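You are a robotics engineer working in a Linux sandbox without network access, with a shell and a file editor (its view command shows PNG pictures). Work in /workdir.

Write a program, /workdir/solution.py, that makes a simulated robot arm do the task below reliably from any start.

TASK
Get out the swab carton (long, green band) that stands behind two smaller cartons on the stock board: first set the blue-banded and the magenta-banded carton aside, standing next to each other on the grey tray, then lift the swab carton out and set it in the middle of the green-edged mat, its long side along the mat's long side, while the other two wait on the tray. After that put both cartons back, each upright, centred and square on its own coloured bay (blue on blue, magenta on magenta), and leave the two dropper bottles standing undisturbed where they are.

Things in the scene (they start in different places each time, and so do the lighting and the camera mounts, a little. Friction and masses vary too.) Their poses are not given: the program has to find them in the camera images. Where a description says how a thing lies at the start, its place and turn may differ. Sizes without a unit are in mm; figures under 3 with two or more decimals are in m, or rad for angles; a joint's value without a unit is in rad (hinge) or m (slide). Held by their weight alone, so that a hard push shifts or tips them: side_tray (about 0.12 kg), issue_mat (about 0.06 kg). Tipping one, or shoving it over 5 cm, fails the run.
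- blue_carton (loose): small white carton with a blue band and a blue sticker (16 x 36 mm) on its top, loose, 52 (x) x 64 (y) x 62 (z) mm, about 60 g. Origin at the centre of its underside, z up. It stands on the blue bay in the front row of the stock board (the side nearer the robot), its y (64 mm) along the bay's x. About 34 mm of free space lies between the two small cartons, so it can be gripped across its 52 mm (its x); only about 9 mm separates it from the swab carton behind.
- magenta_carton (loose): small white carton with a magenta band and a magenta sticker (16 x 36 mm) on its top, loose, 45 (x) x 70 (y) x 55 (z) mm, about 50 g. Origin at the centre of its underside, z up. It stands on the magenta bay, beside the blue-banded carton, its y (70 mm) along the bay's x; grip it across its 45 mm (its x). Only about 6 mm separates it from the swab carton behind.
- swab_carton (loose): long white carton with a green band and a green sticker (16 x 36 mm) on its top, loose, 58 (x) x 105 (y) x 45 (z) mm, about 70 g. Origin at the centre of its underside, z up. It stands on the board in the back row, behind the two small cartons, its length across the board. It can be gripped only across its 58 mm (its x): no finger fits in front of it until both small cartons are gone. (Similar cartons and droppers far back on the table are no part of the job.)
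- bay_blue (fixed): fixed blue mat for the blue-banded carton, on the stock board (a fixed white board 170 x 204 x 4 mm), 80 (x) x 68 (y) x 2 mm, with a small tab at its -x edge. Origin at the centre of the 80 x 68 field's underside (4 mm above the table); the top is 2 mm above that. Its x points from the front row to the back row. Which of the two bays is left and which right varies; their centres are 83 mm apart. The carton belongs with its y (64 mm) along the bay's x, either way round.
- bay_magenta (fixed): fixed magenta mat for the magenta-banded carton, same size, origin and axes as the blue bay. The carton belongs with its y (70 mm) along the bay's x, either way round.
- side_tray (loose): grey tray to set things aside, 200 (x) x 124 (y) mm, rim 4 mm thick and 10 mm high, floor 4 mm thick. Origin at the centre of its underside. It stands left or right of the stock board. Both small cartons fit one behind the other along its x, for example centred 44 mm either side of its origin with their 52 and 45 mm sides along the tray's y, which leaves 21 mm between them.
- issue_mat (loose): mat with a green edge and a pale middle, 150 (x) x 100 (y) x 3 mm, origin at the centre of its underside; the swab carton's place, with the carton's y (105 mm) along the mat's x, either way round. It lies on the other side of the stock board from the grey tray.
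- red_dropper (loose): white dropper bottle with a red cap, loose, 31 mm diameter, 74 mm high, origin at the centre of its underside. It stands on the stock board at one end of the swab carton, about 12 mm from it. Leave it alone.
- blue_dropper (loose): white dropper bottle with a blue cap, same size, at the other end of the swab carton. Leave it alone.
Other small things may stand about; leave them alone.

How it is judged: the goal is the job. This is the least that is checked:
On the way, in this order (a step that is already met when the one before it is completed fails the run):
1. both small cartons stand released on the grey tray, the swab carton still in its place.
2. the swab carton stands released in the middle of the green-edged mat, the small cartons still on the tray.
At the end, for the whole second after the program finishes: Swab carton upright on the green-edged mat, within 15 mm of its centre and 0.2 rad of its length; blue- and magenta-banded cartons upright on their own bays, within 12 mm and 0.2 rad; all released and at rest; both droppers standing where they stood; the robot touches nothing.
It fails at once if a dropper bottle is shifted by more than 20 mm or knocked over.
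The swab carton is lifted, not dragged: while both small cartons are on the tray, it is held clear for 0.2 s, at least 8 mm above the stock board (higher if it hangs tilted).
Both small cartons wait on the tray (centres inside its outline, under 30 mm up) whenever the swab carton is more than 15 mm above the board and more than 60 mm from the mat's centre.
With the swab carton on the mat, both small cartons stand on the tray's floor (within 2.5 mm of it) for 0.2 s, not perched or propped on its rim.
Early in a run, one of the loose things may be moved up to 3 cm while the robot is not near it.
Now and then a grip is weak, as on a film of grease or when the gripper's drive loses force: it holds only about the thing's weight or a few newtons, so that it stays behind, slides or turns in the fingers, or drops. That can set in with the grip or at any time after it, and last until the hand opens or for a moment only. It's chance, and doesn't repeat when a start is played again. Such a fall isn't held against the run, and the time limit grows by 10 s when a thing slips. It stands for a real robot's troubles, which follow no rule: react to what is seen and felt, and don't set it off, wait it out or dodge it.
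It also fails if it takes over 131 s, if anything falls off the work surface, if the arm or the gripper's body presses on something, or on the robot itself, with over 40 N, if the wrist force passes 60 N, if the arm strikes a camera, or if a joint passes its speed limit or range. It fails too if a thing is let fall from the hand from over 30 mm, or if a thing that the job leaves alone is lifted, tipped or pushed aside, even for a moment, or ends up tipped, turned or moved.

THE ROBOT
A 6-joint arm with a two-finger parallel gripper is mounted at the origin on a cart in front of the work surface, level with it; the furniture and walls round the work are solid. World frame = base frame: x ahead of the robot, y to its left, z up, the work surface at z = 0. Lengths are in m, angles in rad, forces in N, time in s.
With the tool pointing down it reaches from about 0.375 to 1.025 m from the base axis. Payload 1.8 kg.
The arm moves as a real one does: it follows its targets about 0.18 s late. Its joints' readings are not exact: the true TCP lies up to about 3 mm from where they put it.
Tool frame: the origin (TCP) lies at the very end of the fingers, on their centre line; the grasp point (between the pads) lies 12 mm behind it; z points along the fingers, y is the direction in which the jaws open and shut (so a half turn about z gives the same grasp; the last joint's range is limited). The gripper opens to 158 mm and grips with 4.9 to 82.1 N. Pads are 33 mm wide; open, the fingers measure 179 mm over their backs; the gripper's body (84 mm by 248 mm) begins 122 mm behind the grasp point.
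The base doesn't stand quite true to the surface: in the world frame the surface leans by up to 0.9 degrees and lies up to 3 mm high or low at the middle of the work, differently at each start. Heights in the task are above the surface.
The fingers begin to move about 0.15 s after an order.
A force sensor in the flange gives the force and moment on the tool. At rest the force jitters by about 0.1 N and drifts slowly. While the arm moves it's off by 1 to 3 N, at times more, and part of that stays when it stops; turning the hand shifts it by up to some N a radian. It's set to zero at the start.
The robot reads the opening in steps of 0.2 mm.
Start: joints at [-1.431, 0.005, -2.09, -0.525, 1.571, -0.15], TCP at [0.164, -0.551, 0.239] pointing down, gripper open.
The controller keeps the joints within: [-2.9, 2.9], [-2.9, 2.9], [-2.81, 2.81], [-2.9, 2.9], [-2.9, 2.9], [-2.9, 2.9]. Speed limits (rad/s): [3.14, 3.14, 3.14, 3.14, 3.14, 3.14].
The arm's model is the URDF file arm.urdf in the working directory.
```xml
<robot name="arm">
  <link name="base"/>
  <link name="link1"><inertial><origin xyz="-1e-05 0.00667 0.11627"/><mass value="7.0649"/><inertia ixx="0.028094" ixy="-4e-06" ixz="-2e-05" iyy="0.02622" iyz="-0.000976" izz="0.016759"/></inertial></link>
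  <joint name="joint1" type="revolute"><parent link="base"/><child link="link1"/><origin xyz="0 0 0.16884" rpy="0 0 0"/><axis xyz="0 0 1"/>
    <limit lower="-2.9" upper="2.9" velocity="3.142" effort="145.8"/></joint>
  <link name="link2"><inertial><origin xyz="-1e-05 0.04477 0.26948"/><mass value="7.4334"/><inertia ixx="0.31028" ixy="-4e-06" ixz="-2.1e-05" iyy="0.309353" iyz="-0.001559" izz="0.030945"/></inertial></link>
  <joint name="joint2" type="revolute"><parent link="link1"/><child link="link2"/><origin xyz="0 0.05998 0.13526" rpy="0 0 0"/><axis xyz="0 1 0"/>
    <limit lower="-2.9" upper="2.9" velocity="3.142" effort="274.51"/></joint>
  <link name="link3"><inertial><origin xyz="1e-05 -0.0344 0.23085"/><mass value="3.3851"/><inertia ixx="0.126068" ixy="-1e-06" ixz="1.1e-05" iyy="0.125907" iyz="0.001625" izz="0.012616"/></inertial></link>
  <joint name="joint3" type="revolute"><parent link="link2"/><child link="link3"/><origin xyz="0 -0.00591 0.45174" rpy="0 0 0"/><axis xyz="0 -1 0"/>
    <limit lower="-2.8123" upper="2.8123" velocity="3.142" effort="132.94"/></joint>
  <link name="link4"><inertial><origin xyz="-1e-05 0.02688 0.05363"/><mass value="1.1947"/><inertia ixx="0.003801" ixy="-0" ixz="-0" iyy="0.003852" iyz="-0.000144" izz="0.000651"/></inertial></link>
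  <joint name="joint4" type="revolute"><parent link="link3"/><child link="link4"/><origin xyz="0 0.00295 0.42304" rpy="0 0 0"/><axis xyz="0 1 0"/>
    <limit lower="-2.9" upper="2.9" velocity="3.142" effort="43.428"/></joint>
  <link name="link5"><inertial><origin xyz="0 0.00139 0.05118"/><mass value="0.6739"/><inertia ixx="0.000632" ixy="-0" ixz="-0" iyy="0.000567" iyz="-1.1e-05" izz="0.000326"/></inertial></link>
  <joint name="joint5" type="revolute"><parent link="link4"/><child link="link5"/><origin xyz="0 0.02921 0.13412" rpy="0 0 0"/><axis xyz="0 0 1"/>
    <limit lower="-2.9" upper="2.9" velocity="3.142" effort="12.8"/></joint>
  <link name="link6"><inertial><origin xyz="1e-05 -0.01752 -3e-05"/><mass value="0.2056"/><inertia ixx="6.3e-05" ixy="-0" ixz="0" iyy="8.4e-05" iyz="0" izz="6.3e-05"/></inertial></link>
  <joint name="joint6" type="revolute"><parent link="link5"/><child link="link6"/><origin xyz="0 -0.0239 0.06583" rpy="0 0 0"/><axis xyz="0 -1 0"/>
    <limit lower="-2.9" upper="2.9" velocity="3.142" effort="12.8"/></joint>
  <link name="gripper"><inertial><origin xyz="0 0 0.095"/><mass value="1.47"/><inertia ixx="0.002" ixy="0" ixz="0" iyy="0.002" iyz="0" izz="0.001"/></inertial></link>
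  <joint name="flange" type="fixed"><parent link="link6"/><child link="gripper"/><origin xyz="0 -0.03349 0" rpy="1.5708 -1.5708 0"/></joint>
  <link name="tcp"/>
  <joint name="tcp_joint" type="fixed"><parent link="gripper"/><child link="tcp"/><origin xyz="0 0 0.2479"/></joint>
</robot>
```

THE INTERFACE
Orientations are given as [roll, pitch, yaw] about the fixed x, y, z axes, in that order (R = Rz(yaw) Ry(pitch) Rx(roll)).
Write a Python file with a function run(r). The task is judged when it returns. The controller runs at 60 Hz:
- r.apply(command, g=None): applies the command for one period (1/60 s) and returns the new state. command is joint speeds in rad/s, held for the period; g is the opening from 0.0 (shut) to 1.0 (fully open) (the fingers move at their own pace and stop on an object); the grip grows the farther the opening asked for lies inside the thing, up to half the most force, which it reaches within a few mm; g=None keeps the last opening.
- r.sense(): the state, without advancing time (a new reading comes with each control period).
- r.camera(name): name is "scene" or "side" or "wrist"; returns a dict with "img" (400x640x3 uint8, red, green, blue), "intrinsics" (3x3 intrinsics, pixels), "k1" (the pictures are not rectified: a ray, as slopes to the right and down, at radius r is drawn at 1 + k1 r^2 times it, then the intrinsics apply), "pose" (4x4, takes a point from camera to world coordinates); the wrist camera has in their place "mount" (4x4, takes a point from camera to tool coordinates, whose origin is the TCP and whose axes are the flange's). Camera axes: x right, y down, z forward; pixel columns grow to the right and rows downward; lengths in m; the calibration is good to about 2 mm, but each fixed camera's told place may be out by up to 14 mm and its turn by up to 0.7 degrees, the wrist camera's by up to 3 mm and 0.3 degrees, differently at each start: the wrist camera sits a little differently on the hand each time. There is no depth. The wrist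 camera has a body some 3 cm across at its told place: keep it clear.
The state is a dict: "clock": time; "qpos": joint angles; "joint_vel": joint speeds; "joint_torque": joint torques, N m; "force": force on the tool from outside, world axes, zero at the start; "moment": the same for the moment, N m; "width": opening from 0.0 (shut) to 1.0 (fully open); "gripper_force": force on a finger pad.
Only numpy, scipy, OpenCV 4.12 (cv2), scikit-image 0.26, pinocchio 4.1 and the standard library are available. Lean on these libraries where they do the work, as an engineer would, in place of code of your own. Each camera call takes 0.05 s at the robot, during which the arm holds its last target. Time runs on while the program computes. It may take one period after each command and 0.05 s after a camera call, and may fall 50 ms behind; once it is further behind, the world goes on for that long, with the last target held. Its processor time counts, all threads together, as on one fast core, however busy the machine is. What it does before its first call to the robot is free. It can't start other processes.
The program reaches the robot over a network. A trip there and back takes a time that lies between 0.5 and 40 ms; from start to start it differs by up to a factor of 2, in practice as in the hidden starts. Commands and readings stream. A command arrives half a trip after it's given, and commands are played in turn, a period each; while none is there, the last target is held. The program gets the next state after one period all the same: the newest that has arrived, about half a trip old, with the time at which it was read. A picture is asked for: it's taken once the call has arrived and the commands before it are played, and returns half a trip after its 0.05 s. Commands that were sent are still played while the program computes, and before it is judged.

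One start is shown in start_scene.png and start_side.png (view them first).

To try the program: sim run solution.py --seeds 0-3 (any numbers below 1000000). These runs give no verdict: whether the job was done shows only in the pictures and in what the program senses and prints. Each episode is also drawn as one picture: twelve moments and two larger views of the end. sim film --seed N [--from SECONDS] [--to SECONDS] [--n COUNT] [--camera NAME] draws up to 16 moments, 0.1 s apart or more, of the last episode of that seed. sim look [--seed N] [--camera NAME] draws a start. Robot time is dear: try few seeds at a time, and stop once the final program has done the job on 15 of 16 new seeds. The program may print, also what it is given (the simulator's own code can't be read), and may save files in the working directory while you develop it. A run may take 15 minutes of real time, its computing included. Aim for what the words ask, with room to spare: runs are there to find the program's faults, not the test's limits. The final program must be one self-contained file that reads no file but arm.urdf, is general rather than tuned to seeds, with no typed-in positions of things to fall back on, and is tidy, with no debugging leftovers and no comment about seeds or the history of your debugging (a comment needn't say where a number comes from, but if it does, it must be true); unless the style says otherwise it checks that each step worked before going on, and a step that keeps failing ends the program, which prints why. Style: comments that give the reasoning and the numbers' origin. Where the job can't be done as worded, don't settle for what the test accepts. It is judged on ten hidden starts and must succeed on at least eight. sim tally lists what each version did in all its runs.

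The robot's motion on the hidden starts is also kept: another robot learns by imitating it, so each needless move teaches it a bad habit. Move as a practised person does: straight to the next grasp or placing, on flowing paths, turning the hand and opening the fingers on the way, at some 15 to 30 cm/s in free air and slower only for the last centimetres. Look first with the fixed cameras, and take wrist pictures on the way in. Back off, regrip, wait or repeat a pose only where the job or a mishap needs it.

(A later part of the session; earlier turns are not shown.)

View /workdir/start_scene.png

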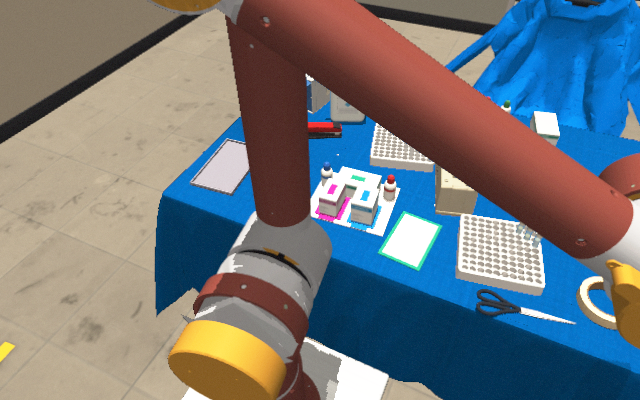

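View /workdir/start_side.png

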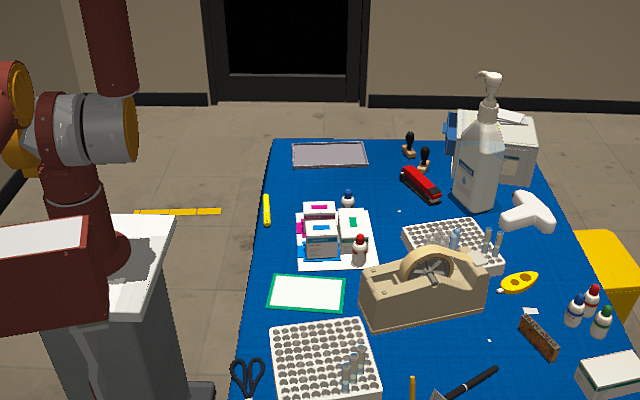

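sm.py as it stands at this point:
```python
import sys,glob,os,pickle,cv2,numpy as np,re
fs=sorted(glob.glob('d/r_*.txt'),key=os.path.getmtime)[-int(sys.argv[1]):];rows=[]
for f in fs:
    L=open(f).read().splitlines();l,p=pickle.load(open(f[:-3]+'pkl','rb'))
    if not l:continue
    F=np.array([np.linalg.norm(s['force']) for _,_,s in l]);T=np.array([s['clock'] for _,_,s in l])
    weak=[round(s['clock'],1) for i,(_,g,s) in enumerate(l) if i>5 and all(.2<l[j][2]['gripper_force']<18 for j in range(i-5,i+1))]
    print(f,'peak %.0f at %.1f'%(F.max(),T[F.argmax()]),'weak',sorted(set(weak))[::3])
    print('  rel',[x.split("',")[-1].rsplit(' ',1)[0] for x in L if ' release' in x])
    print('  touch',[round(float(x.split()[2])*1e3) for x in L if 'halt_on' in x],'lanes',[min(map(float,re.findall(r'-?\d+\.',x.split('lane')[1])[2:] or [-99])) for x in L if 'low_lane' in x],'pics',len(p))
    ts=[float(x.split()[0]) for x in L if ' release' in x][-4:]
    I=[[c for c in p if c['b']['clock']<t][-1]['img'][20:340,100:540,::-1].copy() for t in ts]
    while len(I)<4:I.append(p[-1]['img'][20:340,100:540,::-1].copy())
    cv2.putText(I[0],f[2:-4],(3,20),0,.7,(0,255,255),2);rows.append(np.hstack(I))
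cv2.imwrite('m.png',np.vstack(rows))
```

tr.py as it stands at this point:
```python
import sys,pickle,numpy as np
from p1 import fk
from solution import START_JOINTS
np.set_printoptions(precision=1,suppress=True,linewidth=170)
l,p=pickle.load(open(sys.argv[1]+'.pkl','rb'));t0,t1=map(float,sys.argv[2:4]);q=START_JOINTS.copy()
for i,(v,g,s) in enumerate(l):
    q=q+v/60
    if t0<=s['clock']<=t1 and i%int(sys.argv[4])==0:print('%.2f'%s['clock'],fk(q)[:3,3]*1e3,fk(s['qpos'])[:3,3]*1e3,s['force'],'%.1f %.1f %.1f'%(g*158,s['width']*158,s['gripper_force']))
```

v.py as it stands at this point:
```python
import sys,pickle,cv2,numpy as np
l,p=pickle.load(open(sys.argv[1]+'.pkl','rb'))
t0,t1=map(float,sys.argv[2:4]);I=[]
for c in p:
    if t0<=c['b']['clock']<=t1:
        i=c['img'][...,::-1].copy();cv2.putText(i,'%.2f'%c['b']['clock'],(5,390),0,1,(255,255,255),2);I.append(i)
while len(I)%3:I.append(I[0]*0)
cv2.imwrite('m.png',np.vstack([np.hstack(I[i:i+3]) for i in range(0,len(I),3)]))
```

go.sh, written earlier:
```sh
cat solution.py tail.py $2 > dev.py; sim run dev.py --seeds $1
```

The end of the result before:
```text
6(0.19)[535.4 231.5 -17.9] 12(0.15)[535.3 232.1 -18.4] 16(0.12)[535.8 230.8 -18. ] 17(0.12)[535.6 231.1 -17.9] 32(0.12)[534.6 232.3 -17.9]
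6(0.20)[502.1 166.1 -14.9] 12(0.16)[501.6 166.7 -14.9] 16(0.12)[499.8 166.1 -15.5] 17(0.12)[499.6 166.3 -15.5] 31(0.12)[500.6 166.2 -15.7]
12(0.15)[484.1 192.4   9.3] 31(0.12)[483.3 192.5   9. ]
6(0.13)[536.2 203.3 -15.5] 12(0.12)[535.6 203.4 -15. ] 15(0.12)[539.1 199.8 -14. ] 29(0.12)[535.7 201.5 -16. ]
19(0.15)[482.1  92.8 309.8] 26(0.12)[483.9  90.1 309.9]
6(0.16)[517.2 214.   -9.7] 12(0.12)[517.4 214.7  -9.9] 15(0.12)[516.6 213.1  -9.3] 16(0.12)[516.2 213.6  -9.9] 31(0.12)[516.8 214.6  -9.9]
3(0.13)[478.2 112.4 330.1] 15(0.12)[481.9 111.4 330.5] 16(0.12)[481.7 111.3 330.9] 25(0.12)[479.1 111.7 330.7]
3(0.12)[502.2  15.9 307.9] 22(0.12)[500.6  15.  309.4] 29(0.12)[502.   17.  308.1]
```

```bash
cd /workdir; cat > drop.py <<'E'

_carry=Job.carry;_ap=Rec.apply;ST=dict(t=1e9,done=set(),rng=None)
def carry(self,carton,gr,support,slot):
    if ST['rng'] is None:ST['rng']=np.random.default_rng(int(carton.pose[1]*200)+50)
    if (carton.name,support.name) not in ST['done']:
        ST['done'].add((carton.name,support.name));ST['t']=self.arm.state['clock']+ST['rng'].uniform(.5,1.6);ST['w']=carton.size[1]+.0006
        print('induced at %.1f'%ST['t'],carton.name,support.name)
    return _carry(self,carton,gr,support,slot)
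def ap(s,v,g=None):
    if 0<s.r.sense()['clock']-ST['t']<.25:g=ST['w']/.158
    return _ap(s,v,g)
Job.carry=carry;Rec.apply=ap
E
sh go.sh 8-11 drop.py | grep -v drawn; python3 sm.py 4
```

View /workdir/m.png

```text
seed 8: ran (8.85 s, 0.12 s of it while the program computed)
  peaks (forces smoothed over 0.04 s; joint_speed as a share of its limit): {'wrist_N': 3.46, 'joint_speed': 0.2}
  printed:
    induced at 5.9 blue carton tray
    6.4 s, blue carton: slipped out of the fingers
    Stopped: no camera shows the blue carton standing upright.
    d/r_2182626
seed 9: ran (10.87 s, 0.13 s of it while the program computed)
  peaks (forces smoothed over 0.04 s; joint_speed as a share of its limit): {'wrist_N': 22.27, 'joint_speed': 0.21}
  printed:
    induced at 6.2 blue carton tray
    7.0 s, blue carton: does not stand properly on the tray
    8.9 s, blue carton: not seen where it was expected
    Stopped: no camera shows the blue carton standing upright.
    d/r_2182683
seed 10: ran (57.86 s, 0.83 s of it while the program computed)
  peaks (forces smoothed over 0.04 s; joint_speed as a share of its limit): {'wrist_N': 43.88, 'joint_speed': 0.44}
  printed:
    induced at 6.1 magenta carton tray
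    6.5 s, magenta carton: slipped out of the fingers
    induced at 15.8 blue carton tray
    16.6 s, blue carton: does not stand properly on the tray
    induced at 24.9 swab carton mat
    25.4 s, swab carton: slipped out of the fingers
    induced at 36.4 blue carton blue bay
    36.9 s, blue carton: slipped out of the fingers
    42.2 s, blue carton: does not stand properly on the blue bay
    induced at 49.8 magenta carton magenta bay
    50.3 s, magenta carton: slipped out of the fingers
    Done: the swab carton is on the mat and both small cartons are on their bays.
    d/r_2183232
seed 11: ran (17.3 s, 0.18 s of it while the program computed)
  peaks (forces smoothed over 0.04 s; joint_speed as a share of its limit): {'wrist_N': 7.73, 'joint_speed': 0.21}
  printed:
    induced at 5.6 blue carton tray
    6.1 s, blue carton: slipped out of the fingers
    9.4 s, blue carton: the jaws closed to 58 mm
    12.1 s, blue carton: the jaws closed to 58 mm
    14.8 s, blue carton: the jaws closed to 58 mm
    Stopped: 4 tries did not get the blue carton onto the tray.
    d/r_2182772
4 run
d/r_2182626.txt peak 9 at 4.9 weak []
  rel []
  touch [] lanes [19.0] pics 9
d/r_2182683.txt peak 25 at 6.8 weak [6.7, 7.0, 7.3]
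  rel []
  touch [77] lanes [17.0] pics 14
d/r_2182772.txt peak 9 at 9.5 weak [9.7, 10.0, 12.7, 15.4]
  rel []
  touch [] lanes [15.0] pics 15
d/r_2183232.txt peak 77 at 6.7 weak [7.0, 7.3, 16.7, 17.0, 54.4, 54.7, 55.0, 55.3]
  rel [' ([46.4,  0.9]), -0.002)', ' ([-44.7,   0.8]), -0.0)', ' ([ 1., -1.]), -0.018)', ' ([1.9, 0.2]), 0.002)', ' ([1.4, 0.6]), -0.0)']
  touch [35, 69, 41, 21, 46, 44, 34] lanes [12.0, 39.0, 17.0, 24.0, 15.0, 21.0, 21.0, 33.0, 23.0, 18.0, 17.0] pics 53
```

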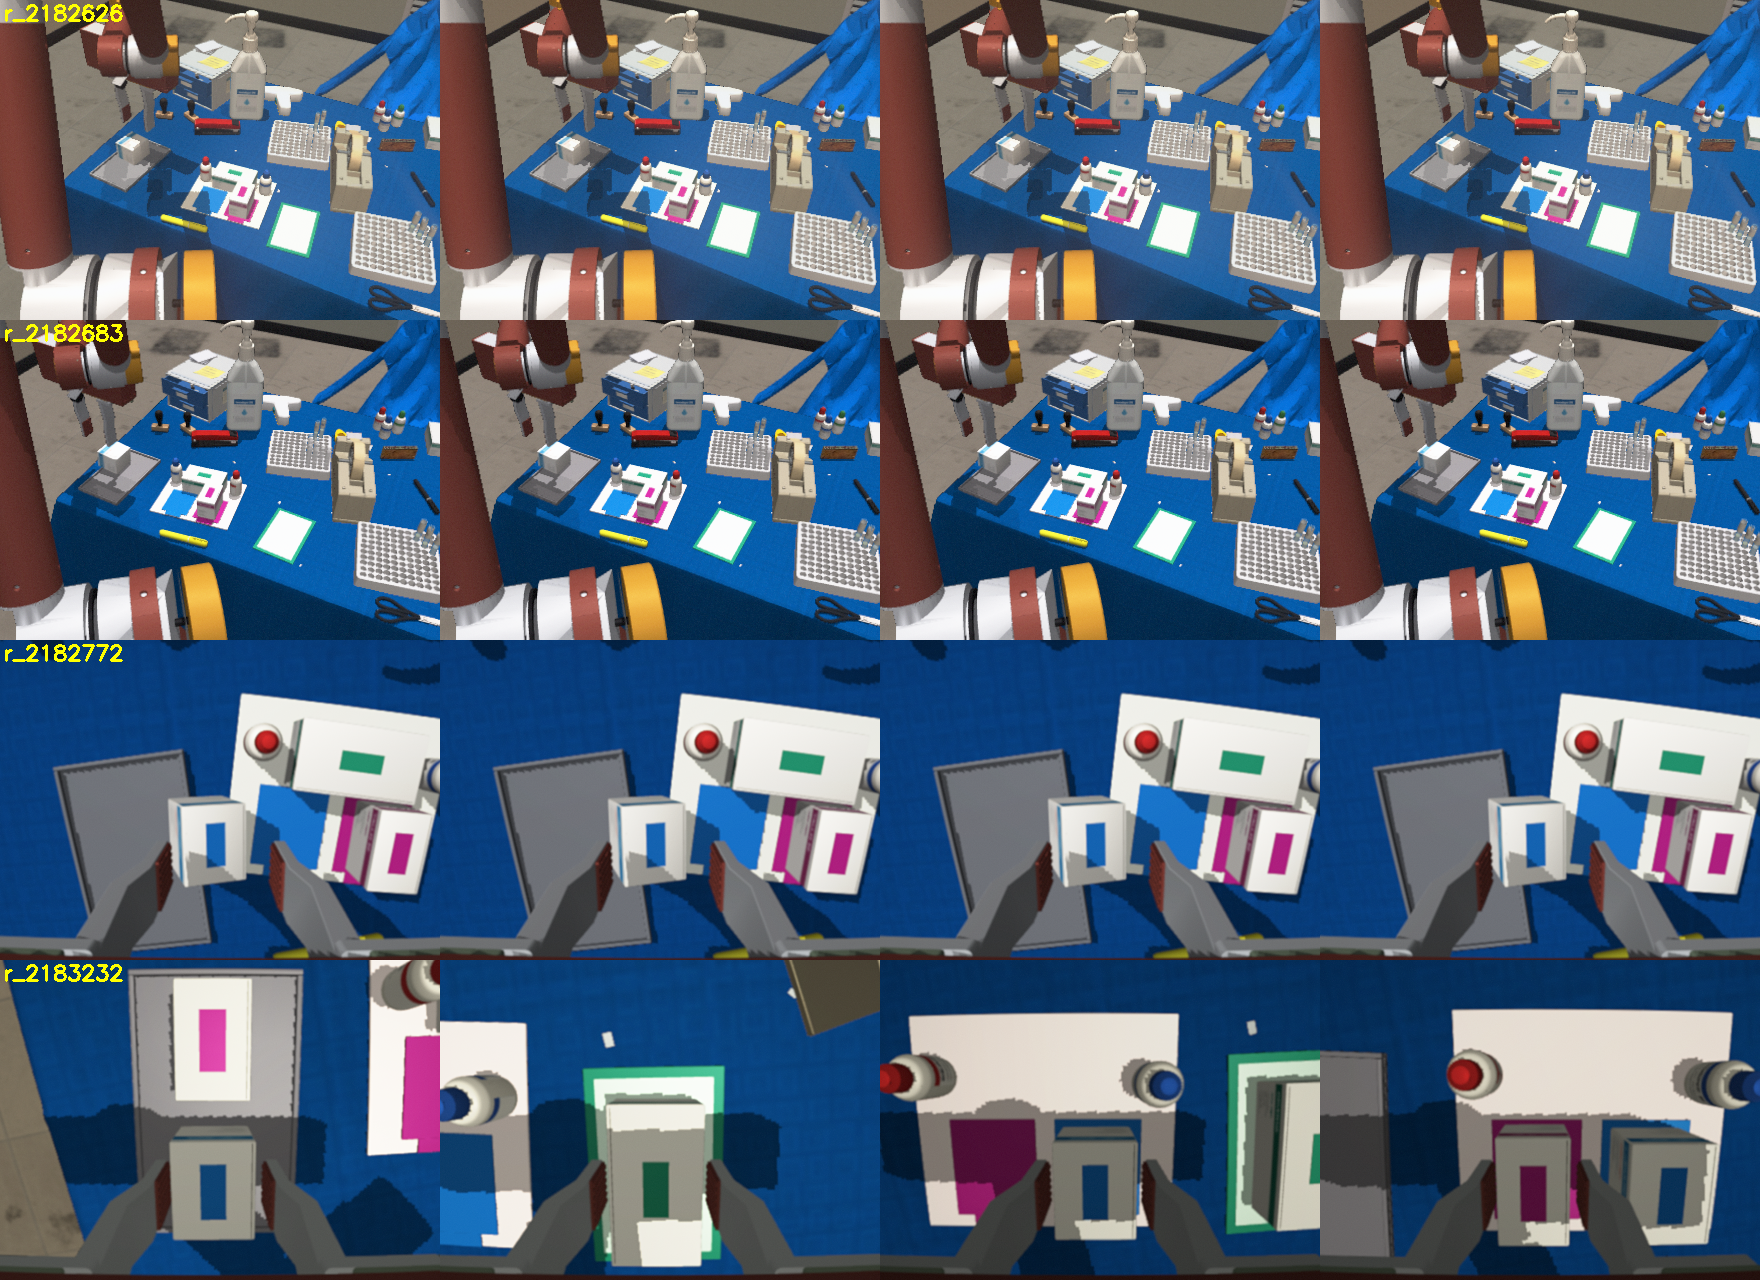

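```bash
cd /workdir; sim film --seed 8 --from 5.9 --to 7.0 --n 12 --camera scene;sim film --seed 9 --from 6.2 --to 7.3 --n 12 --camera wrist; python3 tr.py d/r_2182626 5.9 6.9 2; echo; python3 tr.py d/r_2182683 6.2 7.1 2; echo; python3 tr.py d/r_2183232 6.2 7.1 2; python3 v.py d/r_2182683 6 10; cp m.png m0.png; python3 v.py d/r_2182626 6 10
```

View /workdir/m.png

View /workdir/m0.png

```text
picture: /workdir/pics/part_0_8.png
picture: /workdir/pics/part_1_9.png
5.90 [510.6 338.7  81. ] [487.6 296.7  80.3] [ 6.4  0.2 -0.8] 42.0 51.8 41.0
5.93 [514.7 346.7  81. ] [491.6 304.7  80.2] [ 7.  -0.4  0.2] 42.0 51.8 41.0
5.97 [518.8 354.6  81. ] [495.6 312.6  80.1] [ 6.8 -1.9 -1. ] 52.6 51.8 41.0
6.00 [522.8 362.6  81. ] [499.6 320.5  80. ] [ 8.1 -0.3 -0.6] 52.6 51.8 41.0
6.03 [526.6 370.7  81. ] [503.7 328.4  79.9] [ 6.9 -1.3 -0.6] 52.6 51.8 41.0
6.07 [530.2 378.5  81. ] [507.8 336.3  79.8] [ 4.8 -1.1 -1.2] 52.6 51.8 41.0
6.15 [533.3 385.8  81. ] [517.7 356.2  79.7] [ 8.2  1.1 -0.8] 52.6 52.4 0.0
6.18 [536.1 392.5  81. ] [520.9 363.   79.8] [7.4 3.5 0.6] 52.6 52.4 0.0
6.22 [538.4 398.4  81. ] [523.5 368.1  79.8] [4.9 0.6 0.5] 42.0 52.6 0.0
6.25 [540.3 403.2  81. ] [525.9 373.3  79.5] [ 5.4 -0.6  0.8] 42.0 52.6 0.0
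6.28 [541.8 407.   81. ] [528.2 378.8  79.1] [ 6.3 -0.3 -0.7] 42.0 52.6 0.0
6.32 [542.9 409.7  80.7] [530.3 384.5  78.8] [ 8.1  1.4 -1.3] 42.0 52.6 0.0
6.35 [543.6 411.5  79.7] [532.3 390.1  78.7] [ 7.8  2.3 -0.8] 42.0 51.4 0.0
6.38 [544.  412.4  77.6] [534.4 395.2  78.9] [ 6.9  1.8 -0. ] 42.0 47.1 0.0
6.42 [544.1 412.8  74.3] [536.4 399.5  78.9] [7.  0.3 0.4] 42.0 44.5 0.0
6.45 [544.1 412.8  71. ] [538.1 403.1  78.7] [7.  1.1 0.9] 42.0 43.3 0.0
6.48 [544.1 412.8  68.7] [539.6 406.1  78.1] [7.  0.2 1.7] 42.0 42.7 0.0
6.52 [544.1 412.8  67.7] [540.5 408.1  76.6] [7.3 0.6 1.9] 42.0 42.3 0.0
6.55 [544.1 412.8  67.7] [540.6 409.1  74.3] [7.6 0.8 1.2] 68.0 42.1 0.0
6.58 [544.1 412.8  67.7] [540.  409.2  71.1] [ 7.5  1.3 -0.1] 68.0 42.1 0.0
6.62 [544.1 412.8  67.7] [539.2 408.9  67.9] [ 7.1  2.1 -0.7] 68.0 42.1 0.0
6.65 [544.1 412.8  67.7] [538.7 408.8  65.6] [ 5.7 -0.  -1.2] 68.0 42.1 0.0
6.68 [544.1 412.8  67.7] [538.9 409.   64.6] [ 5.8  0.1 -2.3] 68.0 42.1 0.0
6.72 [544.1 412.8  67.7] [539.8 409.6  64.6] [ 6.6 -0.3 -0.8] 68.0 45.5 0.0
6.75 [544.1 412.8  67.7] [541.  410.3  65.3] [ 6.6  0.7 -0.1] 68.0 52.2 0.0
6.78 [544.1 412.8  67.7] [542.1 411.   66.1] [6.2 0.5 0.8] 68.0 59.7 0.0
6.82 [544.1 412.8  67.7] [543.  411.4  66.7] [ 6.5 -0.   0.3] 68.0 64.0 0.0
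6.85 [544.1 412.8  67.7] [543.4 411.6  67.1] [6.1 0.1 0.2] 68.0 66.0 0.0
6.88 [544.1 412.8  68.3] [543.6 411.8  67.1] [ 6.5  0.2 -0. ] 68.0 67.0 0.0

6.21 [517.5 405.   81. ] [489.7 366.9  80.7] [-1.9  4.4 -2.4] 42.0 51.8 41.0
6.29 [522.9 411.3  81. ] [501.8 385.1  80.4] [-0.9  4.7 -1. ] 52.6 51.8 41.0
6.33 [527.9 416.8  81. ] [506.2 391.1  80.5] [-0.7  5.9 -0.4] 52.6 51.8 41.0
6.36 [532.4 421.7  81. ] [509.8 395.6  80.5] [-1.9  3.8 -0.7] 52.6 51.8 41.0
6.39 [536.4 425.8  81. ] [513.2 400.2  80.2] [-3.2  2.6 -2. ] 52.6 51.8 41.0
6.42 [539.6 429.1  81. ] [516.9 405.2  79.7] [-2.   4.  -0.8] 52.6 52.0 3.8
6.46 [542.1 431.6  80.7] [520.7 409.9  79.4] [-1.1  2.9 -1.1] 52.6 52.4 0.0
6.49 [543.8 433.3  79.7] [524.8 414.5  79.5] [ 0.4  4.9 -0.3] 42.0 52.4 0.0
6.53 [544.8 434.2  77.6] [528.9 418.8  79.7] [ 0.6  4.7 -1. ] 42.0 52.6 0.0
6.56 [545.2 434.7  74.3] [532.7 422.6  79.8] [ 0.1  5.6 -0.4] 42.0 52.6 0.0
6.59 [545.3 434.8  70.1] [535.8 425.8  79.6] [-1.   4.7  0.3] 42.0 52.6 0.0
6.62 [545.3 434.8  65.1] [538.4 428.5  78.9] [-1.3  4.7  0.3] 42.0 52.6 0.0
6.66 [545.3 434.8  60.1] [540.2 430.5  77.4] [-0.6  4.7  2.2] 42.0 49.2 0.9
6.69 [545.3 434.8  59.4] [541.5 433.9  76.2] [-3.4  5.7 13.1] 68.0 45.5 6.2
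6.72 [545.3 434.8  74.9] [543.7 436.9  75.8] [-3.3  4.5 19.1] 68.0 43.9 7.1
6.76 [545.3 434.8  76.6] [544.9 440.7  74.8] [-3.6  8.6 22.2] 68.0 42.9 9.2
6.79 [545.3 434.8  76.6] [544.6 443.4  73.9] [-4.4 12.5 21.3] 68.0 42.5 10.1
6.83 [545.3 434.8  76.6] [544.9 442.5  74.5] [-4.7  8.1 16.8] 68.0 42.3 6.9
6.86 [545.3 434.8  76.6] [545.6 440.5  74.7] [-2.9  4.8 12. ] 68.0 45.7 4.1
6.89 [545.3 434.8  76.6] [545.2 439.8  73.9] [-2.1  6.6 10.5] 68.0 52.4 4.8
6.92 [545.3 434.8  76.6] [544.5 438.4  73.2] [-1.8  4.8  9. ] 68.0 59.9 4.0
6.96 [545.3 434.8  76.6] [543.6 437.8  72.9] [-2.3  4.2  6.3] 68.0 64.0 2.7
7.04 [545.3 434.8  76.6] [542.5 437.1  72.4] [-2.7  5.4  4.8] 68.0 67.2 2.5
7.08 [545.3 434.8  76.6] [543.  436.6  72.6] [-1.2  4.5  4.6] 68.0 67.7 2.2

6.20 [545.9 381.   74. ] [532.7 354.1  74.8] [ 0.4 -0.7 -2.8] 45.6 44.9 41.0
6.23 [548.7 387.4  74. ] [535.2 359.5  74.8] [ 0.1 -1.9 -1.2] 45.6 45.1 0.0
6.27 [551.1 392.9  74. ] [537.6 364.1  74.7] [ 0.2 -4.8 -1.6] 45.6 45.3 0.0
6.30 [553.1 397.5  74. ] [540.  369.3  74.3] [ 0.5 -3.6 -2.6] 45.6 45.5 0.0
6.33 [554.6 401.1  73.9] [542.2 374.9  74. ] [ 1.2 -1.5 -3. ] 35.0 45.5 0.0
6.37 [555.8 403.6  73.3] [544.5 380.6  73.9] [ 0.6 -1.9 -3. ] 35.0 45.5 0.0
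6.40 [556.5 405.1  71.8] [546.8 386.2  74. ] [ 0.4 -1.3 -1.6] 35.0 45.5 0.0
6.43 [556.8 405.9  69.1] [549.  391.   74.1] [ 0.  -2.1 -0.4] 35.0 45.5 0.0
6.47 [557.  406.1  65.3] [551.1 395.2  74.1] [ 0.5 -1.2  0.2] 35.0 45.5 0.0
6.50 [557.  406.1  60.7] [552.9 398.6  73.7] [ 0.7 -1.2 -0.1] 35.0 42.3 0.0
6.53 [557.  406.1  55.6] [554.2 401.3  72.6] [ 1.  -0.3  0.1] 35.0 38.6 0.0
6.57 [557.  406.1  51. ] [554.8 403.   70.4] [ 0.8 -1.   0.6] 35.0 36.8 0.0
6.60 [557.  406.1  48. ] [554.5 403.6  66.8] [ 0.3 -1.1  1.1] 35.0 36.0 0.0
6.63 [557.  406.1  46.5] [554.1 403.7  62.2] [ 1.9 -0.3 -0.7] 35.0 35.3 0.0
6.67 [557.  406.1  46.3] [556.4 405.1  61.1] [-4.2 -5.7 16.5] 35.0 35.1 9.6
6.70 [557.  406.1  46.3] [559.8 407.1  61.1] [-6.9 -6.2 39.1] 61.0 35.1 20.3
6.73 [557.  406.1  46.3] [562.6 408.5  61.2] [-6.2 -5.1 35. ] 61.0 35.1 18.1
6.77 [557.  406.1  46.3] [564.6 409.5  61.2] [-8.2 -6.1 40.4] 61.0 35.1 20.8
6.80 [557.  406.1  46.3] [565.9 410.2  61.2] [-8.2 -6.4 43.4] 61.0 35.1 22.3
6.83 [557.  406.1  46.3] [566.6 411.   61.2] [-9.3 -6.1 45.8] 61.0 36.2 23.6
6.87 [557.  406.1  46.3] [566.8 413.5  61.5] [-3.8  1.4 37. ] 61.0 41.6 18.1
6.90 [557.  406.1  46.3] [567.1 416.6  61.9] [ 0.4  7.9 32.4] 61.0 49.2 16.3
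6.93 [557.  406.1  46.3] [567.2 417.7  62. ] [ 1.   7.1 31.8] 61.0 55.1 16.4
6.97 [557.  406.1  46.3] [567.2 417.7  62. ] [-0.1  5.9 32.7] 61.0 58.1 17.1
7.00 [557.  406.1  46.5] [567.4 418.   62.1] [-1.   6.9 34.4] 61.0 59.5 17.8
7.03 [557.  406.1  47.3] [567.5 418.   62.1] [-0.7  6.1 34.2] 61.0 60.1 17.8
7.07 [557.  406.1  49. ] [567.5 418.   62.1] [-0.1  6.5 33.3] 61.0 60.5 17.4
7.10 [557.  406.1  51.9] [567.5 418.1  62.1] [-0.2  6.7 32.8] 61.0 60.7 17.3
```

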